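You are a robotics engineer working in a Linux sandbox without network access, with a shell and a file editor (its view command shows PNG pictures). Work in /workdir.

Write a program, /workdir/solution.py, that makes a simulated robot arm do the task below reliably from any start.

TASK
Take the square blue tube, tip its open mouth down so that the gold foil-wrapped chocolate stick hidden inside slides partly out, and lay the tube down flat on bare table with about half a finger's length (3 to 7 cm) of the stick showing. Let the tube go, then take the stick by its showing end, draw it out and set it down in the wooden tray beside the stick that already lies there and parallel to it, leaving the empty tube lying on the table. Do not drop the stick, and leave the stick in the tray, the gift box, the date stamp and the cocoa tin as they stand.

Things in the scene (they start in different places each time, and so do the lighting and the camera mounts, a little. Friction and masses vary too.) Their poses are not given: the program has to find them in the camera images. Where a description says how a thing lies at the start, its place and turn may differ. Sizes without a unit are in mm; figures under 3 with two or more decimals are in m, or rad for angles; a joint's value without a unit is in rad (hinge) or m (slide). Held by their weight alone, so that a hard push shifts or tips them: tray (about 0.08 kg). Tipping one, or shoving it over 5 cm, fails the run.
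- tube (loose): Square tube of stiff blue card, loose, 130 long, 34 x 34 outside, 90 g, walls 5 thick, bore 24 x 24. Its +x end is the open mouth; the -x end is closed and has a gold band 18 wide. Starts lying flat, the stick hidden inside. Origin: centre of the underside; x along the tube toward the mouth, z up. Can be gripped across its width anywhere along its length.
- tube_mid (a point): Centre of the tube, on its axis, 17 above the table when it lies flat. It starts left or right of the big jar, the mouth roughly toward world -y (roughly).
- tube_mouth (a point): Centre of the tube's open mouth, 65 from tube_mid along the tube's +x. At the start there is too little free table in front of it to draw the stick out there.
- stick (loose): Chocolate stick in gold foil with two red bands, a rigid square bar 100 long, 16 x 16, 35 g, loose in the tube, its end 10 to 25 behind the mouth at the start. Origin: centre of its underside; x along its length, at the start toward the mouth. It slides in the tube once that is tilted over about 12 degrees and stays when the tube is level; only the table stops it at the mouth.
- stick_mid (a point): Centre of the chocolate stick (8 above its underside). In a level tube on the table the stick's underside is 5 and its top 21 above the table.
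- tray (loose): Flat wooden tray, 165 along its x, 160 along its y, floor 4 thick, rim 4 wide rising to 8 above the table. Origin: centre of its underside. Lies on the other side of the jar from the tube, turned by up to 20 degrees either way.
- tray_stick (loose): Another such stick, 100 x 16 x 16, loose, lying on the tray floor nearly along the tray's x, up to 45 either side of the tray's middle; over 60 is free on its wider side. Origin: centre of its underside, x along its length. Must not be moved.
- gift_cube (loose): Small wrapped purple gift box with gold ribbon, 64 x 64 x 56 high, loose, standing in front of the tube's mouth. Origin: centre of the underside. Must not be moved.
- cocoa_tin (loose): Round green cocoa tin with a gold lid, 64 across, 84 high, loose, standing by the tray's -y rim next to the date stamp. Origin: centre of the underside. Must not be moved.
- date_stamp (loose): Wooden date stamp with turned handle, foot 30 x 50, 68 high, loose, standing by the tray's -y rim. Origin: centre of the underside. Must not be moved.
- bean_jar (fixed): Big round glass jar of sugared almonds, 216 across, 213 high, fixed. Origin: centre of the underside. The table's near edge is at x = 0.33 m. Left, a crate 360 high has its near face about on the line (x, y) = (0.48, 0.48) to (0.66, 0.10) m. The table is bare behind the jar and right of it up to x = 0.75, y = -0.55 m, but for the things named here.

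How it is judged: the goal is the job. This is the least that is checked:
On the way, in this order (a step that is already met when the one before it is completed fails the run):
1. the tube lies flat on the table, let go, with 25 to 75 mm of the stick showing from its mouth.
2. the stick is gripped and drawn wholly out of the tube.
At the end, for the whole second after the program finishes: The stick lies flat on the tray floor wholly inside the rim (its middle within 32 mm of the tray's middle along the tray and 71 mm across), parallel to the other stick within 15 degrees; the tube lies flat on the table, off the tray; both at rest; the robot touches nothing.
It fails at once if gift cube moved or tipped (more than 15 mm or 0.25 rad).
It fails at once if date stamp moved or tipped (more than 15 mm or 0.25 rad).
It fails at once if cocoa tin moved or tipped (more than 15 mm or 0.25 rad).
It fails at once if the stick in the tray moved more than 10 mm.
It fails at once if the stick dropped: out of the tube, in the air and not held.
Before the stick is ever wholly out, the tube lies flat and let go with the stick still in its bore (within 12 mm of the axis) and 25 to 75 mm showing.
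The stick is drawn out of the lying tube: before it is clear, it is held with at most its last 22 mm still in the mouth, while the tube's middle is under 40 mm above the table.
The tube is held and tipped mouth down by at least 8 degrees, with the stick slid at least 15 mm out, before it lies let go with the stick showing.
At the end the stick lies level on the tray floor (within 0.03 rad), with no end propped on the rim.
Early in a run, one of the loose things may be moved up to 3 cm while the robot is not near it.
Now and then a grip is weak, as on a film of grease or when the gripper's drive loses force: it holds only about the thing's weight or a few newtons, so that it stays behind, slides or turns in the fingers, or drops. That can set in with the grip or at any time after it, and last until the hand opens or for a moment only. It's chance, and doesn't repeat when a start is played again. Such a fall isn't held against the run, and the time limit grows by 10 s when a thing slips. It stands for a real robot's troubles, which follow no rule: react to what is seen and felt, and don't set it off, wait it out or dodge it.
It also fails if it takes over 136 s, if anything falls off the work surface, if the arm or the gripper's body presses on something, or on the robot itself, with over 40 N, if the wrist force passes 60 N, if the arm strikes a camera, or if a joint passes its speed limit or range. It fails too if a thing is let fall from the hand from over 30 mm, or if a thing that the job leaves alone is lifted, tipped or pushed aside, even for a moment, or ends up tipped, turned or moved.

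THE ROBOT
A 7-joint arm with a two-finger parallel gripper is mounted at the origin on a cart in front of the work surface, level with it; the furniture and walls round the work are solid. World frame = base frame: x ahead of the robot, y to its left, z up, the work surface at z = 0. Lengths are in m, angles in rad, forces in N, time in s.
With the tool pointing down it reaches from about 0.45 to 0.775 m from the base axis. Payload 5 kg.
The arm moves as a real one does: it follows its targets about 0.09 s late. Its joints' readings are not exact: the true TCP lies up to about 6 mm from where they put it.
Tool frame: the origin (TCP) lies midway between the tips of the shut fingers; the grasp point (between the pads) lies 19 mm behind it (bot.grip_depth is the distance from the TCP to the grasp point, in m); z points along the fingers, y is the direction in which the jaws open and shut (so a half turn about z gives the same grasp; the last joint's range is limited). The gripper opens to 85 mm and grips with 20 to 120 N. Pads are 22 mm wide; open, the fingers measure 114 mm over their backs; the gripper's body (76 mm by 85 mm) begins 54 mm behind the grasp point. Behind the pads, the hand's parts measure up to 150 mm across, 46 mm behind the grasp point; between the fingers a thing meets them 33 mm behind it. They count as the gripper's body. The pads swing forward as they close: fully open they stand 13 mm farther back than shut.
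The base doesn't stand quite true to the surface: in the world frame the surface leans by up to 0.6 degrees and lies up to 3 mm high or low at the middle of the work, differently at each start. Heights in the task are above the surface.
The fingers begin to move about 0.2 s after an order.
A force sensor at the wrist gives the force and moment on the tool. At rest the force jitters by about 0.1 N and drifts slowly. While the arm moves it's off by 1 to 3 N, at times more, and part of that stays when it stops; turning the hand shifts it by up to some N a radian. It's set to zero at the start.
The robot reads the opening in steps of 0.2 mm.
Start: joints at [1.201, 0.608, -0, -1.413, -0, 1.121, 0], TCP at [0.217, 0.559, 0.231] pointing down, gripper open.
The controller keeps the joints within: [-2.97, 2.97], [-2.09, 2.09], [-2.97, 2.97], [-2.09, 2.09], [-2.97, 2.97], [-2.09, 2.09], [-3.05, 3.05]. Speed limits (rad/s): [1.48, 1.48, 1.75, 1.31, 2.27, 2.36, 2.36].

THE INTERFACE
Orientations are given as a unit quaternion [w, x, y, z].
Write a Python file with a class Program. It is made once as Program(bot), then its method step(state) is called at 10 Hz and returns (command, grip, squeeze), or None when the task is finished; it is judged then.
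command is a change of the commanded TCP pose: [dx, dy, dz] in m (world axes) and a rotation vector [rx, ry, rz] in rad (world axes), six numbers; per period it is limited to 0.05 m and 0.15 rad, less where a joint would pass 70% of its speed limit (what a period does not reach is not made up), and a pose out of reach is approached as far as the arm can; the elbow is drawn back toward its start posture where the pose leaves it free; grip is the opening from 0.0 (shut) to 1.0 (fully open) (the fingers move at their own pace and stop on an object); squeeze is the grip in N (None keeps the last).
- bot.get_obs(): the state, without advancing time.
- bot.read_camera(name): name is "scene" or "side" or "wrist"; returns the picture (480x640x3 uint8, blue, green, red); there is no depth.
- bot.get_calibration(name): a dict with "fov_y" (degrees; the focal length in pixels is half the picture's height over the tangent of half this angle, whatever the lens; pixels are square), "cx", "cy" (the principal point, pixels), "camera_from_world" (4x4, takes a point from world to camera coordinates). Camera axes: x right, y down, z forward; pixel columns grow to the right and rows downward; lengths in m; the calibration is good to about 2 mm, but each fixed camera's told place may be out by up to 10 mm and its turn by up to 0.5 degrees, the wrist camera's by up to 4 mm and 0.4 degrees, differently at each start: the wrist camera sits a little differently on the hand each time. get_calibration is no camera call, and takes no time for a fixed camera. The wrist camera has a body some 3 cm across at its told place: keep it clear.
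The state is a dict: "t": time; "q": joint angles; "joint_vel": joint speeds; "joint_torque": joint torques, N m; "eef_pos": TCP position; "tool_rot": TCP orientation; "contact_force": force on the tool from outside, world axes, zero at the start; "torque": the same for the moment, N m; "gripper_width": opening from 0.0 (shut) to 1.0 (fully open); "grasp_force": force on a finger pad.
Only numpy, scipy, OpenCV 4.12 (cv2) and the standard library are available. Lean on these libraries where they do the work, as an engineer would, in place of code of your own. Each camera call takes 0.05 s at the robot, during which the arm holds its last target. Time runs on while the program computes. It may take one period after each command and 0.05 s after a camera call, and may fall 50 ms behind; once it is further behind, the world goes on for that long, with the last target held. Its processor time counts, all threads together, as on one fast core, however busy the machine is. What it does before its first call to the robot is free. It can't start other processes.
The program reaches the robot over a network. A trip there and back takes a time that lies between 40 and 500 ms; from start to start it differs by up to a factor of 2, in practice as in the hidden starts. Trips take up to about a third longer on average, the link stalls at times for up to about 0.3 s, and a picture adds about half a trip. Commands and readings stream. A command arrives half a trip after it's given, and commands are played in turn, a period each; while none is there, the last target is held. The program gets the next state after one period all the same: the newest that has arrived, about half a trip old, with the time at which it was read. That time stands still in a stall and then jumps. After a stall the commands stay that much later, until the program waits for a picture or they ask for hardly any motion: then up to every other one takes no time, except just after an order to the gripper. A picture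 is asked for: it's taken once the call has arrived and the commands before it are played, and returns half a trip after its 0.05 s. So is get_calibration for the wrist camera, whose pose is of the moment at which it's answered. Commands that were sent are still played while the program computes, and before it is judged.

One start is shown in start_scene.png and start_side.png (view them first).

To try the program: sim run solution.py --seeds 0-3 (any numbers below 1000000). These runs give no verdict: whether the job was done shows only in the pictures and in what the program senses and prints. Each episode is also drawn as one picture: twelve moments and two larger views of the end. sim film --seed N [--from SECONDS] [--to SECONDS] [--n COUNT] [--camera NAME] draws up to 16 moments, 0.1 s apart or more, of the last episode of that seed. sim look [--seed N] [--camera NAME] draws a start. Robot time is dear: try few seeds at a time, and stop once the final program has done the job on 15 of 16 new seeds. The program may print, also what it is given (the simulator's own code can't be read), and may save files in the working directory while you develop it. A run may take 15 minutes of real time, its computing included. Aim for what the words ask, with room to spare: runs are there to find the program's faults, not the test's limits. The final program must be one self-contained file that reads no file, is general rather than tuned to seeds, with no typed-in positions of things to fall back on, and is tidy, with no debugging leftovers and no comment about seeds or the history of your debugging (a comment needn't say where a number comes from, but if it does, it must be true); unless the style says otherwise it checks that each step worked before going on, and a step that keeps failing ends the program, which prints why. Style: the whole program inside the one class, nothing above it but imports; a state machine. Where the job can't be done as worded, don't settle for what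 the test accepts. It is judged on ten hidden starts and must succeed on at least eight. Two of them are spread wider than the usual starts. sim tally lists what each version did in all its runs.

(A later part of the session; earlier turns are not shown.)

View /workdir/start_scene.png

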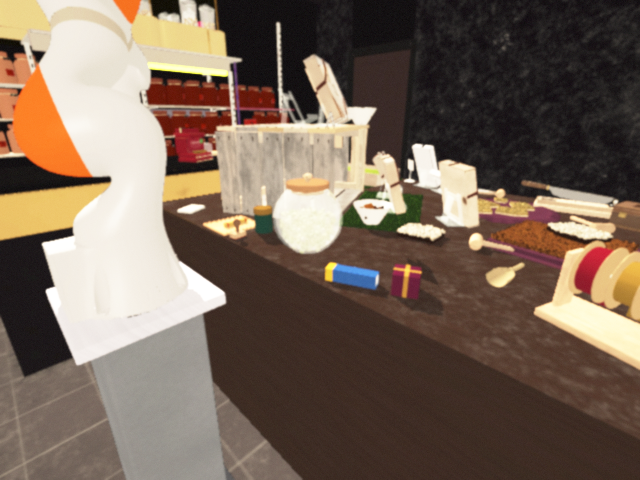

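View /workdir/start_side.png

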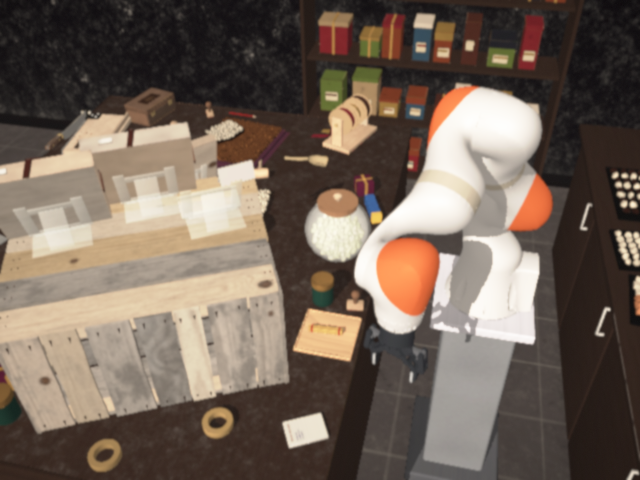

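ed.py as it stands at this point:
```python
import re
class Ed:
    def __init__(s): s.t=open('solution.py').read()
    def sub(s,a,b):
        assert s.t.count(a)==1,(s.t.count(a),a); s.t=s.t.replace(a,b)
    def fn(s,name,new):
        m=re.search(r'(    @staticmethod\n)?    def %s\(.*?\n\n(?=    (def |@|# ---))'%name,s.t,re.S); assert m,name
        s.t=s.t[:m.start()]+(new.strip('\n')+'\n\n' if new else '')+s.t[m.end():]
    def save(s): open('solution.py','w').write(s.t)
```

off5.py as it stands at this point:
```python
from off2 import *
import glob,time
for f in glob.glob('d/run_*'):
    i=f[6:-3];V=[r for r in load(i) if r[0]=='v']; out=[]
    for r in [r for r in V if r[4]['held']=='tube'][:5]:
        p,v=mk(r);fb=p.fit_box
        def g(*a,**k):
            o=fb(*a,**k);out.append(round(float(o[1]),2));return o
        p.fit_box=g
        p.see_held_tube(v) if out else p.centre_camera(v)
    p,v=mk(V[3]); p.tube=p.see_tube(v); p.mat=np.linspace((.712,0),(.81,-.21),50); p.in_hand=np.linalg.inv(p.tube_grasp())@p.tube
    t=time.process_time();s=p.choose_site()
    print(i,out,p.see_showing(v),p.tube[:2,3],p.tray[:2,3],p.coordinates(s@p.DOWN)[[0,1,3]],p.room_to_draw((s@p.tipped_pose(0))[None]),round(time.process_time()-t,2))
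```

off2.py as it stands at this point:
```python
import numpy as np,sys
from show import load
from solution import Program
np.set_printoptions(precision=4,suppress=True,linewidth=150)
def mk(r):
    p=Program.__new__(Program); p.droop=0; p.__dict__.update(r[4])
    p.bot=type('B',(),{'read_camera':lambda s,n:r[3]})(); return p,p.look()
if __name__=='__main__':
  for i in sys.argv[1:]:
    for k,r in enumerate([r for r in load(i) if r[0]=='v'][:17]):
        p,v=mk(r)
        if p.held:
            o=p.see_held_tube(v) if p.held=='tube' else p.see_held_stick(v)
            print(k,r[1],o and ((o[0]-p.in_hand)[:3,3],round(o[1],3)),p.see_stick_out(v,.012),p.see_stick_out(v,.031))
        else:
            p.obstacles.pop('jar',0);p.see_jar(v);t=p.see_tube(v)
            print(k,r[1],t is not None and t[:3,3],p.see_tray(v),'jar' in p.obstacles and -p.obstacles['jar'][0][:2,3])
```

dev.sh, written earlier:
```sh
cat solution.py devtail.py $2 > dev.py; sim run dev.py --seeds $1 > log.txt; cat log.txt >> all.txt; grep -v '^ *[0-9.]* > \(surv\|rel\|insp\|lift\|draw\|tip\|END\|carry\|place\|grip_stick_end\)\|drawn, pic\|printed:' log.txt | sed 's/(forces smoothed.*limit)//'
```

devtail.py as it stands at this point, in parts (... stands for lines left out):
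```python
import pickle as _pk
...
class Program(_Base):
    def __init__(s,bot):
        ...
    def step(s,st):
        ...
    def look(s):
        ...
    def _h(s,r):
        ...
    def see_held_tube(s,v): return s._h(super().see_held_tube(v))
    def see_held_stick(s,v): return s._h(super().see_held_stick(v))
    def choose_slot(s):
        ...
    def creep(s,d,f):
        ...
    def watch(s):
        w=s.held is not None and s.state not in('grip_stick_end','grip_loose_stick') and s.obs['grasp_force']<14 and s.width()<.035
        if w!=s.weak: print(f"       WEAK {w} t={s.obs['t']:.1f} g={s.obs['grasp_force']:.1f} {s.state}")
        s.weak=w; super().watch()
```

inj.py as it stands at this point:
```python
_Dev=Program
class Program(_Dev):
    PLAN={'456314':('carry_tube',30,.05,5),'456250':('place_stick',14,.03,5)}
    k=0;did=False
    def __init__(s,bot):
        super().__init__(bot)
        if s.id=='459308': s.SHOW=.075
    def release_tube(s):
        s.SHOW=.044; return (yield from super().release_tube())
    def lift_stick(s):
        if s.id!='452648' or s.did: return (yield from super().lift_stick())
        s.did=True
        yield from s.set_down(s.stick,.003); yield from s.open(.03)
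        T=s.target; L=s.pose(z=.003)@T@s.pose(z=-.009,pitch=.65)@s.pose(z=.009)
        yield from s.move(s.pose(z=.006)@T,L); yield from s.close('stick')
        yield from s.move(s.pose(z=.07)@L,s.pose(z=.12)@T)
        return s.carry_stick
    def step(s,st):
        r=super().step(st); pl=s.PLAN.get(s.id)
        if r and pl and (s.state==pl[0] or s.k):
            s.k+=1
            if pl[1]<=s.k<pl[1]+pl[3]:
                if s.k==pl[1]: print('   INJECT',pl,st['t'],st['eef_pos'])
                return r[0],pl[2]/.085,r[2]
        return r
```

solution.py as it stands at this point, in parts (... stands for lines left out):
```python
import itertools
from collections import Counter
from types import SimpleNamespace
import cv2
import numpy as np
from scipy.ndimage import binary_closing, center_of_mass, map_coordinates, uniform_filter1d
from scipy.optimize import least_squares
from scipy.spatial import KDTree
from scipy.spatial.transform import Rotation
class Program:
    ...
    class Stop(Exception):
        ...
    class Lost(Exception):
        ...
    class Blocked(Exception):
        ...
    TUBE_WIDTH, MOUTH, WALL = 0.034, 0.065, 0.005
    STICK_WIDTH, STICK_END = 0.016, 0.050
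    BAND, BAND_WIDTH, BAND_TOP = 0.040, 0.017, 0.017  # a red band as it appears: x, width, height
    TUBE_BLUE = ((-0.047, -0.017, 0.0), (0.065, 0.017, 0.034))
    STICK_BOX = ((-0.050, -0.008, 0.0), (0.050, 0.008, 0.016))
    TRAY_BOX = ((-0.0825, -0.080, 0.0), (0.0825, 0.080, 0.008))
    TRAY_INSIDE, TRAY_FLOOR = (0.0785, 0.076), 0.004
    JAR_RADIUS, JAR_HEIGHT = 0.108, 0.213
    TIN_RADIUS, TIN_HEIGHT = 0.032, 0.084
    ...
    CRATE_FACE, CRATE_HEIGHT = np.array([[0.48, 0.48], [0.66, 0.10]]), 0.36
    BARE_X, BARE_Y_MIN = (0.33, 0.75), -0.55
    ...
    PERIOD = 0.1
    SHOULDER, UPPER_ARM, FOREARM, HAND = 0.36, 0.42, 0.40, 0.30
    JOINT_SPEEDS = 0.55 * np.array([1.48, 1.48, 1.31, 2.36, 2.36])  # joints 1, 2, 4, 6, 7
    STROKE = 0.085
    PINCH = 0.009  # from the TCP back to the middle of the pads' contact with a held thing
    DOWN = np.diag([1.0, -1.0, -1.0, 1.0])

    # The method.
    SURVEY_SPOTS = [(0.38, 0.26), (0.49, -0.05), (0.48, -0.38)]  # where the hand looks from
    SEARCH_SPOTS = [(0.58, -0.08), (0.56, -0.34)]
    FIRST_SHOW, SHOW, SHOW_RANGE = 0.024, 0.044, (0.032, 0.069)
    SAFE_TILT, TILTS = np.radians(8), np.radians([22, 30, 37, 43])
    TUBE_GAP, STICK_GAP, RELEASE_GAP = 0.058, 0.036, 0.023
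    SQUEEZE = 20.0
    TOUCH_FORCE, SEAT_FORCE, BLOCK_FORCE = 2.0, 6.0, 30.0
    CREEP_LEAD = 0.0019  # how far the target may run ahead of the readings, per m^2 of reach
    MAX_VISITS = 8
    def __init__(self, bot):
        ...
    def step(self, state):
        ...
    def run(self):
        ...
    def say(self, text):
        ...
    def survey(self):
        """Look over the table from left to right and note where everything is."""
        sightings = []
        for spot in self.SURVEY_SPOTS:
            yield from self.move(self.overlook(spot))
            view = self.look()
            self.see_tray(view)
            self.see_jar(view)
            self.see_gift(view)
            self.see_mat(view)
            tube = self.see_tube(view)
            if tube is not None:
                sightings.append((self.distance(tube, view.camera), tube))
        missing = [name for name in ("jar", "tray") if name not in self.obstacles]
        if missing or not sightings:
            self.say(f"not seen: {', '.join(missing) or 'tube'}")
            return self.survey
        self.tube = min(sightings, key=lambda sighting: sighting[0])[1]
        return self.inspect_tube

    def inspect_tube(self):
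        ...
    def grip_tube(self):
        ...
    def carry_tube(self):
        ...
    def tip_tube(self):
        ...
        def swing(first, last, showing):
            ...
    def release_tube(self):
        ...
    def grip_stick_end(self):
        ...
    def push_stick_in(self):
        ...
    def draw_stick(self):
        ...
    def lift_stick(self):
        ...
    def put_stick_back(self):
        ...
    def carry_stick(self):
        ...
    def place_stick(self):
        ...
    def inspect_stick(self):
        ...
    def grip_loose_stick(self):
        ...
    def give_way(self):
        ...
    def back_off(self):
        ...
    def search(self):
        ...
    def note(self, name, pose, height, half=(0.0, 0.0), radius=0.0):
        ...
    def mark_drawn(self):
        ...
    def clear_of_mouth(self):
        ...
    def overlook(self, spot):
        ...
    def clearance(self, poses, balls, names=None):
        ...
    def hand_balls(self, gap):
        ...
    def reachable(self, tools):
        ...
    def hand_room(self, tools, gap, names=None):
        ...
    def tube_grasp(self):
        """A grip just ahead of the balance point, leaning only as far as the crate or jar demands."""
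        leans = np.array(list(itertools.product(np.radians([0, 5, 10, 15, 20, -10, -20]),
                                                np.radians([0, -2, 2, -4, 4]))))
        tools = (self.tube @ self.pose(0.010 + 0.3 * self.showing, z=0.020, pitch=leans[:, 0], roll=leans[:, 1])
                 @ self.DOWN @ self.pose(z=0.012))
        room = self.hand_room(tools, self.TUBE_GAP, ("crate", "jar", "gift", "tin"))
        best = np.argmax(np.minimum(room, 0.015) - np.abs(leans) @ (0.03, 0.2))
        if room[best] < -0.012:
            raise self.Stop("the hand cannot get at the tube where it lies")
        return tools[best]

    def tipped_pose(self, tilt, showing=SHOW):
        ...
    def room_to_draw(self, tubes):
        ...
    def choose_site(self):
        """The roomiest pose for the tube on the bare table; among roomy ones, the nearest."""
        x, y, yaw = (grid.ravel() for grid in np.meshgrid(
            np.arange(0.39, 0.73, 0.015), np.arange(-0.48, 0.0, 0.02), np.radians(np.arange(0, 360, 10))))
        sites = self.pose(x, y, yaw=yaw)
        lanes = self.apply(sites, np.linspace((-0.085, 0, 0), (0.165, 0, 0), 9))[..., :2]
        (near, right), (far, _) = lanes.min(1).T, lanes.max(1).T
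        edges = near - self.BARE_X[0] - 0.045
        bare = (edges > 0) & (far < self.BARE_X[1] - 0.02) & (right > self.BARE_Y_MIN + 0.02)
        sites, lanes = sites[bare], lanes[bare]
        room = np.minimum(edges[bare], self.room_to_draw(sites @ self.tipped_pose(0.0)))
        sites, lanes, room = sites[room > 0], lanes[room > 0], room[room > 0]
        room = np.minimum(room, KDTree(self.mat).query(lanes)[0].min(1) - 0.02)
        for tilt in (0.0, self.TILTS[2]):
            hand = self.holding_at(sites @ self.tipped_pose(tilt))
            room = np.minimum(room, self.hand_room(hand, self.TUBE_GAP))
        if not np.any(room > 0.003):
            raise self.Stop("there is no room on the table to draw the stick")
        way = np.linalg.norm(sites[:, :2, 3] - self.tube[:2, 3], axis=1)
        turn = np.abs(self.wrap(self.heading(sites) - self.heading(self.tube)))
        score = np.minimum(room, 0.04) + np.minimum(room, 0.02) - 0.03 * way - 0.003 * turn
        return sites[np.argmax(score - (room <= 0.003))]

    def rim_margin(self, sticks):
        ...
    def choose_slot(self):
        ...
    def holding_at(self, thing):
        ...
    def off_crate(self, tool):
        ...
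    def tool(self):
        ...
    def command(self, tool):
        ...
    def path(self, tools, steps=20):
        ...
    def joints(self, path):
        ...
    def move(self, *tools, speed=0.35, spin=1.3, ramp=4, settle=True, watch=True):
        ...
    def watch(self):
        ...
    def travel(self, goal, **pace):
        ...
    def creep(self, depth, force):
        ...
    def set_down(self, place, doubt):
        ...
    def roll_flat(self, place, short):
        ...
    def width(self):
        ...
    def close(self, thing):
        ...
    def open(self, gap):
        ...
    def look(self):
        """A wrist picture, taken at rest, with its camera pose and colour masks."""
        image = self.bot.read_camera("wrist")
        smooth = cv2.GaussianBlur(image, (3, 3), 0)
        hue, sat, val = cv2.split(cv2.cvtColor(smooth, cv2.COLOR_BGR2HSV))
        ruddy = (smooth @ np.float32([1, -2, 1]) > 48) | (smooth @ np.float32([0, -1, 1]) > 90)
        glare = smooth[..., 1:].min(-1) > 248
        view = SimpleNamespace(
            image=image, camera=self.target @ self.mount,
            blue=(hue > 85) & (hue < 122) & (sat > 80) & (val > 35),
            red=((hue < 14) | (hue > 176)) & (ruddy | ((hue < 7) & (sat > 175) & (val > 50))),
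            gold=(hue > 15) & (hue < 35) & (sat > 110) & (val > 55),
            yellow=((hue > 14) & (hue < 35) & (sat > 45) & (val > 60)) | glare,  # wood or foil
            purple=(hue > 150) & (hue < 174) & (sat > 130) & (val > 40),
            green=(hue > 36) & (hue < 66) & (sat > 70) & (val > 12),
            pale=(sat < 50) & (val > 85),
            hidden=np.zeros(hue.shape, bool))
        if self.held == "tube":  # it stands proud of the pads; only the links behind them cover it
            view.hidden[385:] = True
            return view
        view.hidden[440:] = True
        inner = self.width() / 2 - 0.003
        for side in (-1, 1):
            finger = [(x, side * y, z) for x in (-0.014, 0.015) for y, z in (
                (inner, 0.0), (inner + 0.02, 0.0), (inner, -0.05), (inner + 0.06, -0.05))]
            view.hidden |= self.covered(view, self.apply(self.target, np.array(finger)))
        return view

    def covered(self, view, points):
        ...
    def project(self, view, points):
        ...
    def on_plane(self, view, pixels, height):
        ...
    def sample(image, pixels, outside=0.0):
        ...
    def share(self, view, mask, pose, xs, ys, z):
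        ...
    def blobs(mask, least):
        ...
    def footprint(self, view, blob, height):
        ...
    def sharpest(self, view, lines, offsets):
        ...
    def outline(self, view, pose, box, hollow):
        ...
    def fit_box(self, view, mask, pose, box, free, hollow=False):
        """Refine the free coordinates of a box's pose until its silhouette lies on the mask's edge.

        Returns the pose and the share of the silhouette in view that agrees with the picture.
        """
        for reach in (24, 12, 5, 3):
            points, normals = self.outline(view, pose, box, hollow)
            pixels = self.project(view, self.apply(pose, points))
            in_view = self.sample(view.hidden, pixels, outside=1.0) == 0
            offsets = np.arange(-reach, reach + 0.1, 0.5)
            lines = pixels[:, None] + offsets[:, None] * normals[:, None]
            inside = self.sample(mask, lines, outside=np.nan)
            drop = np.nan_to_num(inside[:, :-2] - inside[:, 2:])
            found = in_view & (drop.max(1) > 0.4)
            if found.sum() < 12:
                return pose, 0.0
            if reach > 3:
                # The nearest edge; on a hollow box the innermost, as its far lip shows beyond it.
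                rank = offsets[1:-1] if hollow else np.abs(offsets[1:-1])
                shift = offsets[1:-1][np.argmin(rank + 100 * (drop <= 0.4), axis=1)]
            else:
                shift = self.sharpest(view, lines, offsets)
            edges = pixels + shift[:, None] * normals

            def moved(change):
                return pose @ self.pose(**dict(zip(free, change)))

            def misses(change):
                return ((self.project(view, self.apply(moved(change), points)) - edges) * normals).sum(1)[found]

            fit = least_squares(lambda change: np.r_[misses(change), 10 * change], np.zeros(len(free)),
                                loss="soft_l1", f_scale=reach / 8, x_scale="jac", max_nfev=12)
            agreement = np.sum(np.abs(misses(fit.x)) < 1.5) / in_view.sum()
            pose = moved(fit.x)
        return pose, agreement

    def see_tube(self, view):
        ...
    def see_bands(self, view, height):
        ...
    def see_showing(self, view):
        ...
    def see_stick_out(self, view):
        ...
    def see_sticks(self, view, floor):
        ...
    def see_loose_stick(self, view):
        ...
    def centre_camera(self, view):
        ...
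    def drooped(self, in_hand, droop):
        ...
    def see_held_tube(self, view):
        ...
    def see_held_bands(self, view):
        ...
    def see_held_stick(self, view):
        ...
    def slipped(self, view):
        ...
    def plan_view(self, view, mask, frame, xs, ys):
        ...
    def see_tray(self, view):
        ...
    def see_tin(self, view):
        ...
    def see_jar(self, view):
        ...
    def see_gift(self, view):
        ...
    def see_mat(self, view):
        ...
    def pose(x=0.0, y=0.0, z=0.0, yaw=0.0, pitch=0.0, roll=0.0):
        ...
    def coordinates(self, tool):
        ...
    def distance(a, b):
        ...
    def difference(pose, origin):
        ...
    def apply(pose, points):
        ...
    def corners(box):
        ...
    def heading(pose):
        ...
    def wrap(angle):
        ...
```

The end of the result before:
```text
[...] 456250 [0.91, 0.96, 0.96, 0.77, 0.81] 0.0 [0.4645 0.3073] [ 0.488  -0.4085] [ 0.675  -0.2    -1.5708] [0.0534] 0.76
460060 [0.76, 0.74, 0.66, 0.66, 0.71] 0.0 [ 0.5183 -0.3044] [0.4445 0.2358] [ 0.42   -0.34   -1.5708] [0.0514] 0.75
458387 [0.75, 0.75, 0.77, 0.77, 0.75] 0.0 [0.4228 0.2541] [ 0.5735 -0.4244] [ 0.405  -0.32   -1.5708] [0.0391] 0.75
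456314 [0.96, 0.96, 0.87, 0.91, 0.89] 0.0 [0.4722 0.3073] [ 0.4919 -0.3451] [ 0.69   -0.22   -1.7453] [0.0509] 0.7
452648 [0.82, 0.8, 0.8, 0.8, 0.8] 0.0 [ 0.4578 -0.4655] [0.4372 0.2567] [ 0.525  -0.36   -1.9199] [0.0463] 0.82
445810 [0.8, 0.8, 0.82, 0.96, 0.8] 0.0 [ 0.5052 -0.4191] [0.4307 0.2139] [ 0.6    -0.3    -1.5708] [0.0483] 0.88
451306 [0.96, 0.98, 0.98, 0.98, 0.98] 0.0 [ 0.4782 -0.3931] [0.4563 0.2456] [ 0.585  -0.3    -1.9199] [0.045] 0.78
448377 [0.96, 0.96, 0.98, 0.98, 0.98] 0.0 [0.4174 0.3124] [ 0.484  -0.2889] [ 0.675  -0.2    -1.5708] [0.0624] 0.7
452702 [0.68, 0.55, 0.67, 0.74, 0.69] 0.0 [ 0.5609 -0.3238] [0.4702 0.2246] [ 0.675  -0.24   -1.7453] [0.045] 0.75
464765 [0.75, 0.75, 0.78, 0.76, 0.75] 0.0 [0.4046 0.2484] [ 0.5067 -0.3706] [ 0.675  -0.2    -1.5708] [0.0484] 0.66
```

```bash
cd /workdir; cat > e11.py <<'E'
from ed import Ed
e=Ed()
e.sub("edges = near - self.BARE_X[0] - 0.045","edges = 0.6 * (near - self.BARE_X[0] - 0.045)")
e.sub("        for reach in (24, 12, 5, 3):","        tolerance = max(1.5, 0.0009 * self.focal / np.linalg.norm((view.camera - pose)[:3, 3]))\n        for reach in (24, 12, 5, 3):")
e.sub("< 1.5) / in_view","< tolerance) / in_view")
e.save()
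E
python3 e11.py; python3 off5.py | cut -c1-42 | grep 452702; sed -i "s/s.state not in('grip_stick_end','grip_loose_stick')/s.state not in('grip_stick_end','grip_loose_stick','grip_tube')/" devtail.py; sh dev.sh 15,17,18-23 | grep -v "held \["
```

```text
452702 [0.81, 0.55, 0.75, 0.74, 0.69] 0.0 
seed 15: ran (70.98 s, 0.85 s of it while the program computed)
  peaks : {'wrist_N': 23.99, 'joint_speed': 0.59}
    id 460809
    [ 11.3 s] the tube lies with 0 mm of the stick showing
      11.3 > grip_tube [ 0.468  0.179  0.147 -2.212  0.     0.   ]
         {'gift': [0.408, 0.108], 'tray': [0.579, -0.296], 'tin': [0.618, -0.437], 'jar': [0.476, -0.091]} site [ 0.405  -0.32    0.     -1.5708] [0.0181]
           creep 11.8 of 15.5 in 10.8s
    [ 46.6 s] the tube lies with 45 mm of the stick showing
           slot [-0.008  0.052] other [ 0.009  -0.0443] rim 0.0261 tray [ 0.5793 -0.3015  0.002 ] {'tin': 68, 'stamp': 41, 'tray_stick': 18, 'crate': 254}
           creep 3.9 of 7.0 in 2.9s
    [ 69.1 s] done: the sticks lie 53 mm apart, 0.3 degrees from parallel, the new one 28 mm inside the rim
seed 17: ran (68.38 s, 0.67 s of it while the program computed)
  peaks : {'wrist_N': 22.63, 'joint_speed': 0.58}
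    id 451275
    [ 10.6 s] the tube lies with 0 mm of the stick showing
      10.6 > grip_tube [ 0.411  0.204  0.156 -1.594  0.     0.   ]
         {'gift': [0.395, 0.101], 'jar': [0.48, -0.095], 'tray': [0.54, -0.375], 'tin': [0.599, -0.511]} site [ 0.69   -0.16    0.     -1.5708] [0.0375]
           creep 8.2 of 14.7 in 4.6s
    [ 42.8 s] the tube lies with 44 mm of the stick showing
           slot [-0.008 -0.048] other [0.0099 0.0294] rim 0.0259 tray [ 0.5392 -0.3771  0.0046] {'tin': 54, 'stamp': 18, 'tray_stick': 14, 'crate': 371}
           creep 3.5 of 7.0 in 2.8s
    [ 66.4 s] done: the sticks lie 49 mm apart, 0.4 degrees from parallel, the new one 28 mm inside the rim
seed 18: ran (87.28 s, 0.64 s of it while the program computed)
  peaks : {'wrist_N': 23.67, 'joint_speed': 0.54}
    id 450602
    [ 11.6 s] the tube lies with 0 mm of the stick showing
      11.6 > grip_tube [ 0.506 -0.302  0.153 -1.903  0.     0.   ]
         {'tray': [0.44, 0.201], 'tin': [0.496, 0.075], 'jar': [0.476, -0.095], 'gift': [0.474, -0.403]} site [ 0.645  -0.26    0.     -1.7453] [0.04]
           creep 2.2 of 8.3 in 2.1s
    [ 43.6 s] the tube lies with 42 mm of the stick showing
           slot [-0.008 -0.05 ] other [0.0075 0.04  ] rim 0.0265 tray [0.4413 0.2002 0.0065] {'tin': 46, 'stamp': 24, 'tray_stick': 16, 'crate': 96}
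           creep 7.0 of 7.0 in 12.3s
           creep 1.1 of 5.0 in 3.5s
    [ 85.0 s] done: the sticks lie 51 mm apart, 0.1 degrees from parallel, the new one 28 mm inside the rim
seed 19: ran (67.2 s, 0.62 s of it while the program computed)
  peaks : {'wrist_N': 24.66, 'joint_speed': 0.52}
    id 444439
    [ 10.1 s] the tube lies with 0 mm of the stick showing
      10.1 > grip_tube [ 0.521 -0.388  0.148 -1.827  0.     0.   ]
         {'tray': [0.443, 0.258], 'tin': [0.489, 0.121], 'jar': [0.476, -0.091], 'gift': [0.5, -0.488]} site [ 0.615  -0.26    0.     -1.7453] [0.0228]
           creep 2.9 of 8.3 in 2.4s
    [ 35.9 s] the tube lies with 46 mm of the stick showing
           slot [ 0.    -0.044] other [0.002  0.0184] rim 0.0269 tray [0.4427 0.2547 0.0037] {'tin': 40, 'stamp': 12, 'tray_stick': 10, 'crate': 81}
           creep 4.3 of 7.0 in 6.1s
    [ 65.1 s] done: the sticks lie 46 mm apart, 0.4 degrees from parallel, the new one 28 mm inside the rim
seed 20: ran (68.23 s, 0.72 s of it while the program computed)
  peaks : {'wrist_N': 23.21, 'joint_speed': 0.53}
    id 462628
    [ 10.1 s] the tube lies with 0 mm of the stick showing
      10.1 > grip_tube [ 0.441 -0.399  0.148 -1.531  0.     0.   ]
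         {'tray': [0.435, 0.227], 'tin': [0.533, 0.11], 'jar': [0.476, -0.091], 'gift': [0.442, -0.496]} site [ 0.585  -0.32    0.     -1.5708] [0.0401]
           creep 3.1 of 8.7 in 2.5s
    [ 36.7 s] the tube lies with 45 mm of the stick showing
           slot [0.008 0.052] other [-0.0085 -0.0406] rim 0.0243 tray [0.437  0.2258 0.0014] {'tin': 77, 'stamp': 42, 'tray_stick': 18, 'crate': 82}
           creep 3.6 of 7.0 in 5.6s
    [ 66.1 s] done: the sticks lie 53 mm apart, 0.2 degrees from parallel, the new one 22 mm inside the rim
seed 21: ran (70.62 s, 0.71 s of it while the program computed)
  peaks : {'wrist_N': 22.12, 'joint_speed': 0.58}
    id 449437
    [ 11.9 s] the tube lies with 0 mm of the stick showing
      11.9 > grip_tube [ 0.492  0.19   0.147 -1.958  0.087  0.   ]
         {'gift': [0.473, 0.107], 'jar': [0.48, -0.095], 'tray': [0.493, -0.403], 'tin': [0.506, -0.546]} site [ 0.675  -0.18    0.     -1.5708] [0.0447]
           creep 5.5 of 14.0 in 4.1s
    [ 43.1 s] the tube lies with 45 mm of the stick showing
           slot [ 0.004 -0.048] other [-0.0059  0.0313] rim 0.0238 tray [ 0.4917 -0.4044  0.0068] {'tin': 60, 'stamp': 20, 'tray_stick': 14, 'crate': 407}
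           creep 2.3 of 7.0 in 3.1s
    [ 68.4 s] done: the sticks lie 49 mm apart, 0.8 degrees from parallel, the new one 22 mm inside the rim
seed 22: ran (78.92 s, 1.17 s of it while the program computed)
  peaks : {'wrist_N': 22.93, 'joint_speed': 0.54}
    id 448162
    [ 10.8 s] the tube lies with 0 mm of the stick showing
      10.8 > grip_tube [ 0.411 -0.313  0.134 -1.383  0.     0.   ]
         {'tray': [0.494, 0.19], 'tin': [0.573, 0.056], 'jar': [0.48, -0.095], 'gift': [0.429, -0.411]} site [ 0.57   -0.32    0.     -1.5708] [0.0377]
    [ 16.9 s] the grip on the tube gave: slid 21 mm, turned 1 degrees, 4 N
    [ 20.1 s] the tube lies with 0 mm of the stick showing
      20.1 > grip_tube [ 0.415 -0.315  0.145 -1.37   0.     0.   ]
         {'tray': [0.494, 0.19], 'tin': [0.573, 0.056], 'jar': [0.48, -0.095], 'gift': [0.429, -0.411]} site [ 0.57   -0.32    0.     -1.5708] [0.0377]
           creep 4.0 of 9.0 in 3.5s
    [ 49.0 s] the tube lies with 46 mm of the stick showing
           slot [0.    0.052] other [-0.0036 -0.0265] rim 0.0254 tray [ 0.4939  0.1906 -0.0011] {'tin': 93, 'stamp': 55, 'tray_stick': 18, 'crate': 42}
           creep 2.4 of 7.0 in 3.6s
    [ 76.7 s] done: the sticks lie 51 mm apart, 0.5 degrees from parallel, the new one 25 mm inside the rim
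seed 23: ran (68.38 s, 0.6 s of it while the program computed)
  peaks : {'wrist_N': 23.04, 'joint_speed': 0.58}
    id 450670
    [ 11.0 s] the tube lies with 0 mm of the stick showing
      11.0 > grip_tube [ 0.464  0.281  0.144 -1.788  0.091  0.   ]
         {'gift': [0.447, 0.185], 'jar': [0.476, -0.095], 'tray': [0.577, -0.353], 'tin': [0.599, -0.492]} site [ 0.675  -0.08    0.     -1.3963] [0.0302]
           creep 3.2 of 14.2 in 2.4s
    [ 41.9 s] the tube lies with 43 mm of the stick showing
           slot [0.    0.052] other [-0.001  -0.0182] rim 0.0269 tray [ 0.5775 -0.3534  0.0107] {'tin': 87, 'stamp': 63, 'tray_stick': 18, 'crate': 276}
           creep 4.5 of 7.0 in 3.7s
    [ 66.3 s] done: the sticks lie 52 mm apart, 0.4 degrees from parallel, the new one 25 mm inside the rim
8 run
```

```bash
cd /workdir; grep -A32 "^seed 18:" log.txt | grep "held\|creep"; python3 - <<'E'
from ed import Ed
e=Ed()
e.sub("[0, 5, 10, 15, 20, -10, -20]","[0, 5, 10, 15, 20, 25, -10, -20]")
e.sub("room[best] < -0.012","room[best] < -0.02")
e.save()
from off2 import *
import cv2
r=[r for r in load('452702') if r[0]=='v' and r[4]['held']=='tube'][1]
p,v=mk(r);o=p.see_held_tube(v);T=p.target@p.drooped(*o);im=v.image.copy()
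im[cv2.morphologyEx(v.blue.astype('u1'),cv2.MORPH_GRADIENT,np.ones((2,2)))>0]=(0,255,0)
for q in p.project(v,p.apply(T,p.outline(v,T,p.TUBE_BLUE,True)[0])): cv2.circle(im,tuple(q.round().astype(int)),1,(0,0,255),-1)
cv2.imwrite('m2.png',np.hstack([im,[r for r in load('448162') if r[0]=='v'][2][3],[r for r in load('450602') if r[0]=='v' and r[1]=='place_stick'][0][3]]))
E
cat > inj.py <<'E'
_Dev=Program
class Program(_Dev):
    CRATE_FACE=_Dev.CRATE_FACE-[.055,0]
E
sh dev.sh 2,23 inj.py
```

View /workdir/m2.png

```text
           held [-0.2, 0.1, -0.3, 0.01] 20.0
           held [-0.2, 0.1, -0.3, 0.009] 20.0
           creep 2.2 of 8.3 in 2.1s
           held [-0.2, 0.2, -0.4, 0.009] 21.8
           held [-0.1, 0.1, -0.4, 0.013] 20.1
           held [-0.1, 0.1, -0.3, 0.014] 20.1
           held [-3.4, 0.0, -0.5, 0.001] 23.2
           held [0.0, 0.0, -0.0, 0.001] 23.2
           held [-0.1, 0.0, 0.1, 0.021] 23.2
           held [-0.1, 0.0, 0.2, 0.032] 23.2
           creep 7.0 of 7.0 in 12.3s
           held [-0.2, 0.0, -2.6, 0.034] 25.8
           creep 1.1 of 5.0 in 3.5s
seed 2: ran (73.58 s, 0.64 s of it while the program computed)
  peaks : {'wrist_N': 20.21, 'joint_speed': 0.57}
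    id 456314
    [ 11.2 s] the tube lies with 0 mm of the stick showing
      11.2 > grip_tube [ 0.459  0.248  0.139 -1.769  0.175 -0.   ]
         {'gift': [0.438, 0.175], 'jar': [0.476, -0.095], 'tray': [0.492, -0.345], 'tin': [0.498, -0.49]} site [ 0.675  -0.16    0.     -1.5708] [0.0515]
           held [-0.5, 0.3, -0.6, 0.022] 20.2
           held [-0.6, 0.3, -0.5, 0.022] 20.1
           creep 9.2 of 15.2 in 6.3s
           held [-0.4, 0.3, -0.3, 0.013] 21.6
           held [-0.3, 0.3, -0.2, 0.014] 20.2
           held [-0.4, 0.3, -0.2, 0.016] 20.2
    [ 46.7 s] the tube lies with 40 mm of the stick showing
           held [-4.7, -0.0, -0.8, -0.017] 23.4
           held [-0.2, -0.0, 0.5, 0.008] 23.4
           held [-0.2, 0.0, 0.0, 0.013] 23.4
           slot [0.    0.048] other [ 0.0035 -0.0083] rim 0.0238 tray [ 0.4908 -0.3452  0.0001] {'tin': 93, 'stamp': 66, 'tray_stick': 14, 'crate': 275}
           held [-0.1, 0.0, -0.1, 0.024] 23.4
           creep 3.9 of 7.0 in 4.2s
    [ 71.5 s] done: the sticks lie 47 mm apart, 0.1 degrees from parallel, the new one 24 mm inside the rim
seed 23: ran (9.14 s)
  peaks : {'wrist_N': 4.88, 'joint_speed': 0.52}
    id 450670
    [  7.0 s] stopped in inspect_tube: the hand cannot get at the tube where it lies
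2 run
```

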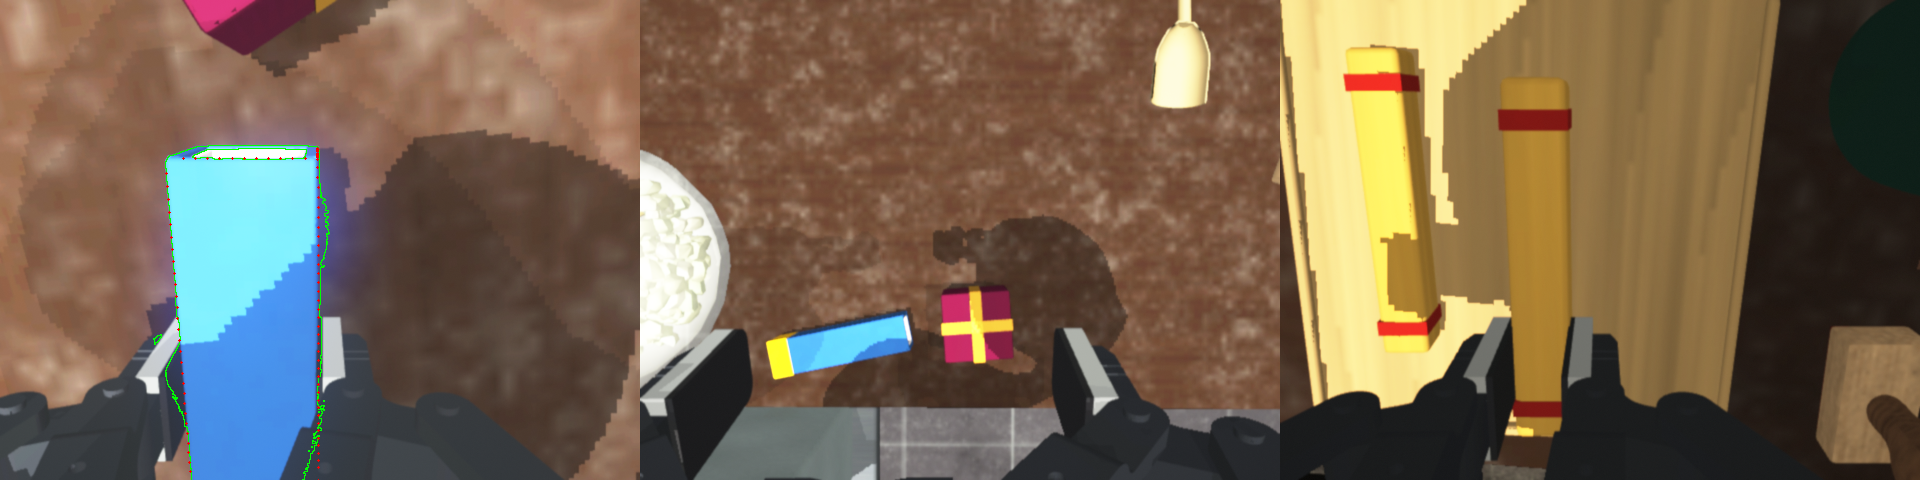

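```bash
cd /workdir; python3 - <<'E'
from ed import Ed
e=Ed()
e.sub("blue=(hue > 85) & (hue < 122) & (sat > 80) & (val > 35)","blue=(hue > 85) & (hue < 114) & (sat > 70) & (smooth @ np.float32([1, 0, -1]) > 30)")
e.sub("[(0.38, 0.26), (0.49, -0.05), (0.48, -0.38)]","[(0.36, 0.25), (0.49, -0.05), (0.43, -0.38)]")
e.sub('''        for spot in self.SURVEY_SPOTS:
            yield from self.move(self.overlook(spot))
''','''        shift = (-0.06, 0.0, 0.06)[self.visits["survey"] % 3]  # a repeat looks from other spots
        for x, y in self.SURVEY_SPOTS:
            yield from self.move(self.overlook((x, y + shift)))
''')
e.save()
E
python3 off5.py | cut -c1-62; cat -n solution.py | sed -n 1,420p
```

```text
445265 [0.96, 0.96, 0.96, 0.93, 0.91] 0.0 [ 0.5203 -0.2664] [0
436475 [0.98, 0.96, 0.98, 0.98, 0.98] 0.0 [0.4905 0.2436] [ 0.
     1	import itertools
     2	from collections import Counter
     3	from types import SimpleNamespace
     4	
     5	import cv2
     6	import numpy as np
     7	from scipy.ndimage import binary_closing, center_of_mass, map_coordinates, uniform_filter1d
     8	from scipy.optimize import least_squares
     9	from scipy.spatial import KDTree
    10	from scipy.spatial.transform import Rotation
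    11	
    12	
    13	class Program:
    14	    """Tips a chocolate stick partly out of its tube, draws it out and lays it in the tray.
    15	
    16	    A state machine: each state is a generator that yields one command per period and
    17	    returns the next state. Poses are 4x4 matrices; units are m, rad, N and s.
    18	    """
    19	
    20	    class Stop(Exception):
    21	        """The job cannot go on."""
    22	
    23	    class Lost(Exception):
    24	        """The thing in the hand has gone."""
    25	
    26	    class Blocked(Exception):
    27	        """The hand met something that it should not press on."""
    28	
    29	    # The things: boxes are (low corner, high corner) in the thing's own frame.
    30	    TUBE_WIDTH, MOUTH, WALL = 0.034, 0.065, 0.005
    31	    STICK_WIDTH, STICK_END = 0.016, 0.050
    32	    BAND, BAND_WIDTH, BAND_TOP = 0.040, 0.017, 0.017  # a red band as it appears: x, width, height
    33	    TUBE_BLUE = ((-0.047, -0.017, 0.0), (0.065, 0.017, 0.034))
    34	    STICK_BOX = ((-0.050, -0.008, 0.0), (0.050, 0.008, 0.016))
    35	    TRAY_BOX = ((-0.0825, -0.080, 0.0), (0.0825, 0.080, 0.008))
    36	    TRAY_INSIDE, TRAY_FLOOR = (0.0785, 0.076), 0.004
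    37	    JAR_RADIUS, JAR_HEIGHT = 0.108, 0.213
    38	    TIN_RADIUS, TIN_HEIGHT = 0.032, 0.084
    39	
    40	    # The furniture, as the task gives it.
    41	    CRATE_FACE, CRATE_HEIGHT = np.array([[0.48, 0.48], [0.66, 0.10]]), 0.36
    42	    BARE_X, BARE_Y_MIN = (0.33, 0.75), -0.55
    43	
    44	    # The robot.
    45	    PERIOD = 0.1
    46	    SHOULDER, UPPER_ARM, FOREARM, HAND = 0.36, 0.42, 0.40, 0.30
    47	    JOINT_SPEEDS = 0.55 * np.array([1.48, 1.48, 1.31, 2.36, 2.36])  # joints 1, 2, 4, 6, 7
    48	    STROKE = 0.085
    49	    PINCH = 0.009  # from the TCP back to the middle of the pads' contact with a held thing
    50	    DOWN = np.diag([1.0, -1.0, -1.0, 1.0])
    51	
    52	    # The method.
    53	    SURVEY_SPOTS = [(0.36, 0.25), (0.49, -0.05), (0.43, -0.38)]  # where the hand looks from
    54	    SEARCH_SPOTS = [(0.58, -0.08), (0.56, -0.34)]
    55	    FIRST_SHOW, SHOW, SHOW_RANGE = 0.024, 0.044, (0.032, 0.069)
    56	    SAFE_TILT, TILTS = np.radians(8), np.radians([22, 30, 37, 43])
    57	    TUBE_GAP, STICK_GAP, RELEASE_GAP = 0.058, 0.036, 0.023
    58	    SQUEEZE = 20.0
    59	    TOUCH_FORCE, SEAT_FORCE, BLOCK_FORCE = 2.0, 6.0, 30.0
    60	    CREEP_LEAD = 0.0019  # how far the target may run ahead of the readings, per m^2 of reach
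    61	    MAX_VISITS = 8
    62	
    63	    def __init__(self, bot):
    64	        self.bot = bot
    65	        self.obs = bot.get_obs()
    66	        self.target = self.tool()
    67	        lens = bot.get_calibration("wrist")
    68	        self.focal = 240 / np.tan(np.radians(lens["fov_y"]) / 2)
    69	        self.centre = np.array([lens["cx"], lens["cy"]])
    70	        self.mount = np.linalg.inv(np.array(lens["camera_from_world"]) @ self.target)
    71	        self.gap = self.STROKE
    72	        self.obstacles = {}
    73	        along = self.CRATE_FACE[1] - self.CRATE_FACE[0]
    74	        self.crate = self.pose(*self.CRATE_FACE[0], yaw=np.arctan2(along[1], along[0]))
    75	        self.note("crate", self.crate @ self.pose(0.26, 0.2), self.CRATE_HEIGHT, (0.26, 0.2))
    76	        self.tube = self.stick = self.tray = self.tray_stick = self.jar = self.site = None
    77	        self.mat = np.zeros((0, 2))  # points on the edge of the green mat behind the bare table
    78	        self.held = None  # "tube" or "stick"
    79	        self.in_hand = None  # its pose in the tool frame, leaving out the droop
    80	        self.droop = 0.0  # how far its +x end has turned down between the pads
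    81	        self.grip_gave = False
    82	        self.showing = 0.0
    83	        self.tipped = self.laid = self.drawn = False
    84	        self.visits = Counter()
    85	        self.machine = self.run()
    86	
    87	    def step(self, state):
    88	        self.obs = state
    89	        command = next(self.machine, None)
    90	        if command is None:
    91	            return None
    92	        return command, self.gap / self.STROKE, self.SQUEEZE
    93	
    94	    def run(self):
    95	        state = self.survey
    96	        while state is not None:
    97	            name = state.__name__
    98	            self.visits[name] += 1
    99	            try:
   100	                if self.visits[name] > self.MAX_VISITS:
   101	                    raise self.Stop("this step keeps failing")
   102	                state = yield from state()
   103	            except self.Lost:
   104	                self.say(f"{name}: the {self.held} has left the fingers")
   105	                state = self.back_off
   106	            except self.Blocked:
   107	                self.say(f"{name}: the hand met something")
   108	                state = self.back_off
   109	            except self.Stop as why:
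   110	                self.say(f"stopped in {name}: {why}")
   111	                state = None
   112	
   113	    def say(self, text):
   114	        print(f"[{self.obs['t']:5.1f} s] {text}")
   115	
   116	    # ------------------------------------------------------------------ states
   117	
   118	    def survey(self):
   119	        """Look over the table from left to right and note where everything is."""
   120	        sightings = []
   121	        shift = (-0.06, 0.0, 0.06)[self.visits["survey"] % 3]  # a repeat looks from other spots
   122	        for x, y in self.SURVEY_SPOTS:
   123	            yield from self.move(self.overlook((x, y + shift)))
   124	            view = self.look()
   125	            self.see_tray(view)
   126	            self.see_jar(view)
   127	            self.see_gift(view)
   128	            self.see_mat(view)
   129	            tube = self.see_tube(view)
   130	            if tube is not None:
   131	                sightings.append((self.distance(tube, view.camera), tube))
   132	        missing = [name for name in ("jar", "tray") if name not in self.obstacles]
   133	        if missing or not sightings:
   134	            self.say(f"not seen: {', '.join(missing) or 'tube'}")
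   135	            return self.survey
   136	        self.tube = min(sightings, key=lambda sighting: sighting[0])[1]
   137	        return self.inspect_tube
   138	
   139	    def inspect_tube(self):
   140	        """Measure the lying tube from close by, and choose the next step by what shows."""
   141	        self.obstacles.pop("tube", None)
   142	        self.gap = self.TUBE_GAP
   143	        yield from self.travel(self.tube_grasp() @ self.pose(0.025, z=-0.14))
   144	        view = self.look()
   145	        tube = self.see_tube(view)
   146	        if tube is None:
   147	            return self.search
   148	        expected, self.tube = self.tube, tube
   149	        if self.distance(tube, expected) > 0.02:
   150	            return self.inspect_tube
   151	        if self.site is not None and tube[2, 3] - self.site[2, 3] > 0.013:
   152	            raise self.Stop("the tube is propped on something")
   153	        self.showing = self.see_showing(view)
   154	        self.say(f"the tube lies with {1000 * self.showing:.0f} mm of the stick showing")
   155	        if self.showing > 2 * self.STICK_END:
   156	            if not self.laid:
   157	                raise self.Stop("the stick came wholly out before the tube was laid down")
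   158	            self.mark_drawn()
   159	            return self.search
   160	        can_draw = self.tipped and self.showing >= self.SHOW_RANGE[0] and self.room_to_draw(tube[None])[0] > 0
   161	        self.laid = can_draw and (self.laid or self.showing <= self.SHOW_RANGE[1])
   162	        # A stick that is over half out would fall from a lifted tube: it is pushed in first.
   163	        return self.grip_stick_end if self.laid or self.showing > self.STICK_END else self.grip_tube
   164	
   165	    def grip_tube(self):
   166	        """Grip the tube and lift it a little."""
   167	        grasp = self.tube_grasp()
   168	        self.in_hand = np.linalg.inv(grasp) @ self.tube
   169	        self.site = self.choose_site()
   170	        yield from self.move(grasp @ self.pose(z=-0.07), grasp, speed=0.14)
   171	        yield from self.close("tube")
   172	        self.centre_camera(self.look())
   173	        self.tube = self.target @ self.in_hand
   174	        self.site[2, 3] = self.tube[2, 3]
   175	        yield from self.move(self.pose(z=0.02) @ self.target, speed=0.1)
   176	        if self.slipped(self.look()):
   177	            yield from self.set_down(self.tube, 0.003)
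   178	            return self.release_tube
   179	        return self.carry_tube
   180	
   181	    def carry_tube(self):
   182	        """Bring the tube, level, to the chosen site and rest it on the table there."""
   183	        yield from self.travel(self.holding_at(self.pose(z=0.035) @ self.site), speed=0.28, ramp=7)
   184	        self.slipped(self.look())
   185	        yield from self.set_down(self.site, 0.003 + 0.009 * self.distance(self.site, self.tube))
   186	        if self.grip_gave or self.slipped(self.look()):
   187	            return self.release_tube
   188	        return self.tip_tube
   189	
   190	    def tip_tube(self):
   191	        """Tip the mouth down until the stick slides to the table, back off along it, and level.
   192	
   193	        The mouth stays low while the stick first slides, so that it gains too little speed to skid far.
   194	        """
   195	        flat = self.target @ self.in_hand @ self.pose(max(self.showing - self.FIRST_SHOW, 0))
   196	
   197	        def swing(first, last, showing):
   198	            return [self.holding_at(flat @ self.tipped_pose(tilt, max(showing, self.showing)))
   199	                    for tilt in np.linspace(first, last, 12)]
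   200	
   201	        tilt, showing, sliding = self.SAFE_TILT, self.FIRST_SHOW, False
   202	        yield from self.move(*swing(0.0, tilt, showing), spin=0.3)
   203	        for steeper in self.TILTS:
   204	            yield from self.move(*swing(tilt, steeper, showing), spin=0.12)
   205	            tilt, view = steeper, self.look()
   206	            if self.slipped(view):
   207	                break
   208	            out = self.see_stick_out(view)
   209	            if not sliding and out > 0.012:
   210	                sliding = self.tipped = True
   211	                tilt, showing = tilt + 0.04, self.SHOW - max(out - self.FIRST_SHOW, 0)
   212	                yield from self.move(swing(tilt, tilt, showing)[0], speed=0.02)
   213	                out = self.see_stick_out(self.look())
   214	            if sliding and out > 0.028:
   215	                break
   216	        yield from self.move(*swing(tilt, 0.0, showing), spin=0.25)
   217	        return self.release_tube
   218	
   219	    def release_tube(self):
   220	        self.tube = self.target @ self.in_hand
   221	        yield from self.open(self.TUBE_GAP)
   222	        yield from self.move(self.target @ self.pose(z=-0.03), settle=False)
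   223	        return self.inspect_tube
   224	
   225	    def grip_stick_end(self):
   226	        """Take the showing end with the camera over the tube, so that it sees the drawn stick."""
   227	        # With over half of it out, the stick rests with its end on the table.
   228	        slope = self.WALL / self.showing if self.showing > self.STICK_END else 0.0
   229	        self.stick = (self.tube @ self.pose(self.MOUTH + self.showing - self.STICK_END, yaw=np.pi)
   230	                      @ self.pose(z=self.WALL - slope * (self.showing - 0.03)))
   231	        out = max(0.020, self.showing - 0.028)
   232	        grasp = self.tube @ self.pose(self.MOUTH + out, z=0.007 if slope else 0.008, yaw=np.pi) @ self.DOWN
   233	        self.gap = self.STICK_GAP
   234	        yield from self.travel(self.pose(z=0.06) @ grasp)
   235	        yield from self.move(grasp, speed=0.08)
   236	        self.in_hand = np.linalg.inv(grasp) @ self.stick
   237	        yield from self.close("stick")
   238	        self.droop = -slope
   239	        return self.draw_stick if self.laid else self.push_stick_in
   240	
   241	    def push_stick_in(self):
   242	        """Too much shows: slide the stick back, stopping with the pads short of the mouth."""
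   243	        to_mouth = (np.linalg.inv(self.tube) @ self.target)[0, 3] - self.MOUTH
   244	        push = min(self.showing - self.SHOW, to_mouth - 0.018)
   245	        eased = self.pose(z=0.001) @ self.target
   246	        yield from self.move(eased, eased @ self.pose(push), speed=0.03)
   247	        yield from self.open(self.STICK_GAP)
   248	        yield from self.move(self.pose(z=0.04) @ self.target, settle=False)
   249	        return self.inspect_tube
   250	
   251	    def draw_stick(self):
   252	        """Pull the stick straight out until it is seen to be clear of the mouth."""
   253	        yield from self.move(self.pose(z=0.0015) @ self.target, settle=False)
   254	        for _ in range(3):
   255	            yield from self.move(self.target @ self.pose(self.clear_of_mouth() - 0.02), speed=0.07)
   256	            slipped = self.slipped(self.look())
   257	            if self.clear_of_mouth() > 0.009:
   258	                self.mark_drawn()
   259	            if slipped or self.drawn:
   260	                break
   261	        self.stick = self.pose(z=-0.0015) @ self.target @ self.in_hand
   262	        if self.drawn:
   263	            self.stick[2, 3] = self.tube[2, 3]
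   264	        return self.lift_stick if self.drawn and not slipped else self.put_stick_back
   265	
   266	    def lift_stick(self):
   267	        yield from self.move(self.pose(z=0.025) @ self.target, speed=0.1)
   268	        take_afresh = self.slipped(self.look()) and self.visits["put_stick_back"] < 3
   269	        return self.put_stick_back if take_afresh else self.carry_stick
   270	
   271	    def put_stick_back(self):
   272	        """The grip is poor: set the stick down where it is, to be taken afresh."""
   273	        if self.drawn:
   274	            yield from self.set_down(self.stick, 0.004)
   275	        else:
   276	            yield from self.creep(0.008, self.TOUCH_FORCE)
   277	        yield from self.open(self.STICK_GAP)
   278	        yield from self.move(self.pose(z=0.04) @ self.target, settle=False)
   279	        return self.inspect_stick if self.drawn else self.inspect_tube
   280	
   281	    def carry_stick(self):
   282	        """Bring the stick to the tray, and measure the tray again in case it was moved."""
   283	        for aside in (0.08, 0.12, 0.04):
   284	            above = self.off_crate(self.tray_stick @ self.pose(-0.02, aside, 0.225) @ self.DOWN)
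   285	            over_jar = self.distance(above, self.jar) < self.JAR_RADIUS + 0.01
   286	            yield from self.travel(self.pose(z=0.06 * over_jar) @ above, speed=0.28)
   287	            view = self.look()
   288	            self.slipped(view)
   289	            if self.see_tray(view):
   290	                return self.place_stick
   291	        self.say("the tray was not made out again; going by the survey")
   292	        return self.place_stick
   293	
   294	    def place_stick(self):
   295	        self.stick = self.choose_slot()
   296	        hang = 2 * self.STICK_END * abs(np.sin(self.droop))
   297	        yield from self.travel(self.holding_at(self.pose(z=0.03 + hang) @ self.stick), speed=0.25)
   298	        self.slipped(self.look())
   299	        yield from self.set_down(self.stick, 0.0035)
   300	        yield from self.open(self.RELEASE_GAP)
   301	        yield from self.move(self.pose(z=0.04) @ self.target, speed=0.1, settle=False)
   302	        return self.inspect_stick
   303	
   304	    def inspect_stick(self):
   305	        """Look at the loose stick: the job is done if it lies well in the tray."""
   306	        views = self.stick @ self.pose(-0.025, z=0.235, yaw=np.array([0, np.pi])) @ self.DOWN
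   307	        yield from self.travel(self.off_crate(max(views, key=lambda tool: tool[:3, 0] @ self.target[:3, 0])))
   308	        stick = self.see_loose_stick(self.look())
   309	        if stick is None:
   310	            return self.search
   311	        self.stick = stick
   312	        skew = np.degrees(np.arccos(min(abs(stick[:3, 0] @ self.tray_stick[:3, 0]), 1.0)))
   313	        spacing = abs((np.linalg.inv(self.tray_stick) @ stick)[1, 3])
   314	        if self.rim_margin(stick) > 0.001 and skew < 8 and spacing > 0.014:
   315	            self.say(f"done: the sticks lie {1000 * spacing:.0f} mm apart, {skew:.1f} degrees from "
   316	                     f"parallel, the new one {1000 * self.rim_margin(stick):.0f} mm inside the rim")
   317	            return None
   318	        return self.grip_loose_stick
   319	
   320	    def grip_loose_stick(self):
   321	        """Pick the stick off the table or the tray, as near its middle as there is room."""
   322	        x, yaw, lean = (grid.ravel() for grid in np.meshgrid(
   323	            np.linspace(-0.035, 0, 8), (0.0, np.pi), (0.0, -0.25, 0.25)))
   324	        sticks = self.stick @ self.pose(yaw=yaw)
   325	        tools = sticks @ self.pose(x, z=0.004 + 0.01 * np.abs(lean), pitch=lean) @ self.DOWN
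   326	        for self.gap in (self.STICK_GAP, self.RELEASE_GAP):
   327	            room = self.hand_room(tools, self.gap, set(self.obstacles) - {"tray"})
   328	            turn = np.abs(self.wrap(self.heading(tools) - self.heading(self.target)))
   329	            best = np.argmax(np.minimum(room, 0.006) + 0.1 * x - 0.0005 * turn - 0.01 * np.abs(lean))
   330	            if room[best] > 0.002:
   331	                break
   332	        if room[best] < -0.005:
   333	            raise self.Stop("the hand cannot get at the stick where it lies")
   334	        self.stick = sticks[best]
   335	        yield from self.travel(self.pose(z=0.05) @ tools[best])
   336	        yield from self.move(self.pose(z=0.004) @ tools[best], speed=0.08)
   337	        if (yield from self.creep(0.004, self.TOUCH_FORCE)):
   338	            yield from self.move(self.pose(z=0.003) @ self.target)
   339	        self.in_hand = np.linalg.inv(self.target) @ self.stick
   340	        yield from self.close("stick")
   341	        return self.lift_stick
   342	
   343	    def give_way(self):
   344	        """Yield to an unexpected contact; a held thing is let go only if it rests on something."""
   345	        force = self.obs["contact_force"] / np.linalg.norm(self.obs["contact_force"])
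   346	        yield from self.move(self.pose(*0.003 * force) @ self.tool(), watch=False)
   347	        if self.held and force[2] < 0.7:
   348	            return self.carry_tube if self.held == "tube" else self.put_stick_back
   349	        return self.back_off
   350	
   351	    def back_off(self):
   352	        """Open and rise; a thing lost close to the table is looked for where it was."""
   353	        low = self.target[2, 3] < 0.06
   354	        if low and self.held == "tube":
   355	            tube = self.target @ self.in_hand
   356	            self.tube = self.pose(*tube[:2, 3], self.tube[2, 3], self.heading(tube))
   357	        yield from self.open(max(self.gap, self.width() + 0.012))
   358	        yield from self.move(self.pose(z=0.05 * low) @ self.target)
   359	        if not low:
   360	            return self.search
   361	        return self.inspect_stick if self.drawn else self.inspect_tube
   362	
   363	    def search(self):
   364	        """Look for the tube, or for the stick once it is drawn: here first, then all over."""
   365	        here = self.target[:2, 3] - (0.08, 0.0)
   366	        spots = sorted(self.SURVEY_SPOTS + self.SEARCH_SPOTS, key=lambda spot: np.linalg.norm(spot - here))
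   367	        for spot in [here, *spots]:
   368	            if not self.reachable(self.overlook(spot)[None])[0]:
   369	                continue
   370	            yield from self.travel(self.overlook(spot))
   371	            view = self.look()
   372	            tube = None if self.drawn else self.see_tube(view)
   373	            stick = self.see_loose_stick(view)
   374	            if tube is not None:
   375	                self.tube = tube
   376	            if stick is not None and self.laid:
   377	                self.stick = stick
   378	                self.mark_drawn()
   379	                return self.inspect_stick
   380	            if stick is not None:
   381	                raise self.Stop("the stick fell out before the tube was laid down")
   382	            if tube is not None:
   383	                return self.inspect_tube
   384	        raise self.Stop(f"the {'stick' if self.drawn else 'tube'} is nowhere to be seen")
   385	
   386	    # ---------------------------------------------------------------- planning
   387	
   388	    def note(self, name, pose, height, half=(0.0, 0.0), radius=0.0):
   389	        """Record an obstacle: an upright prism over a rectangle grown by a radius."""
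   390	        self.obstacles[name] = (np.linalg.inv(pose), np.array(half), radius, height)
   391	
   392	    def mark_drawn(self):
   393	        self.drawn = True
   394	        self.note("tube", self.tube, self.TUBE_WIDTH, (self.MOUTH, self.TUBE_WIDTH / 2))
   395	
   396	    def clear_of_mouth(self):
   397	        """How far the held stick's inner end is outside the tube."""
   398	        end = np.linalg.inv(self.tube) @ self.target @ self.in_hand @ self.pose(self.STICK_END)
   399	        return end[0, 3] - self.MOUTH
   400	
   401	    def overlook(self, spot):
   402	        """The tool pose for a wide view of the table."""
   403	        return self.off_crate(self.pose(*spot, 0.36, pitch=-0.26) @ self.DOWN)
   404	
   405	    def clearance(self, poses, balls, names=None):
   406	        """For each pose, the least gap between balls (x, y, z, r) fixed to it and the obstacles."""
   407	        points = self.apply(poses, balls[:, :3])
   408	        least = np.full(len(poses), np.inf)
   409	        for name, (inverse, half, radius, height) in self.obstacles.items():
   410	            if names is None or name in names:
   411	                local = self.apply(inverse, points)
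   412	                over = np.abs(local[..., :2]) - half
   413	                side = np.linalg.norm(over.clip(0), axis=-1) + over.max(-1).clip(None, 0) - radius
   414	                above = local[..., 2] - height
   415	                gap = np.where(above > 0, np.hypot(side.clip(0), above), side)
   416	                least = np.minimum(least, (gap - balls[:, 3]).min(-1))
   417	        return least
   418	
   419	    def hand_balls(self, gap):
   420	        """The fingers, their links, the gripper's body, the camera and the wrist, as balls."""
Traceback (most recent call last):
  File "/workdir/off5.py", line 11, in <module>
    p,v=mk(V[3]); p.tube=p.see_tube(v); p.mat=np.linspace((.712,0),(.81,-.21),50); p.in_hand=np.linalg.inv(p.tube_grasp())@p.tube
           ~^^^
IndexError: list index out of range
```

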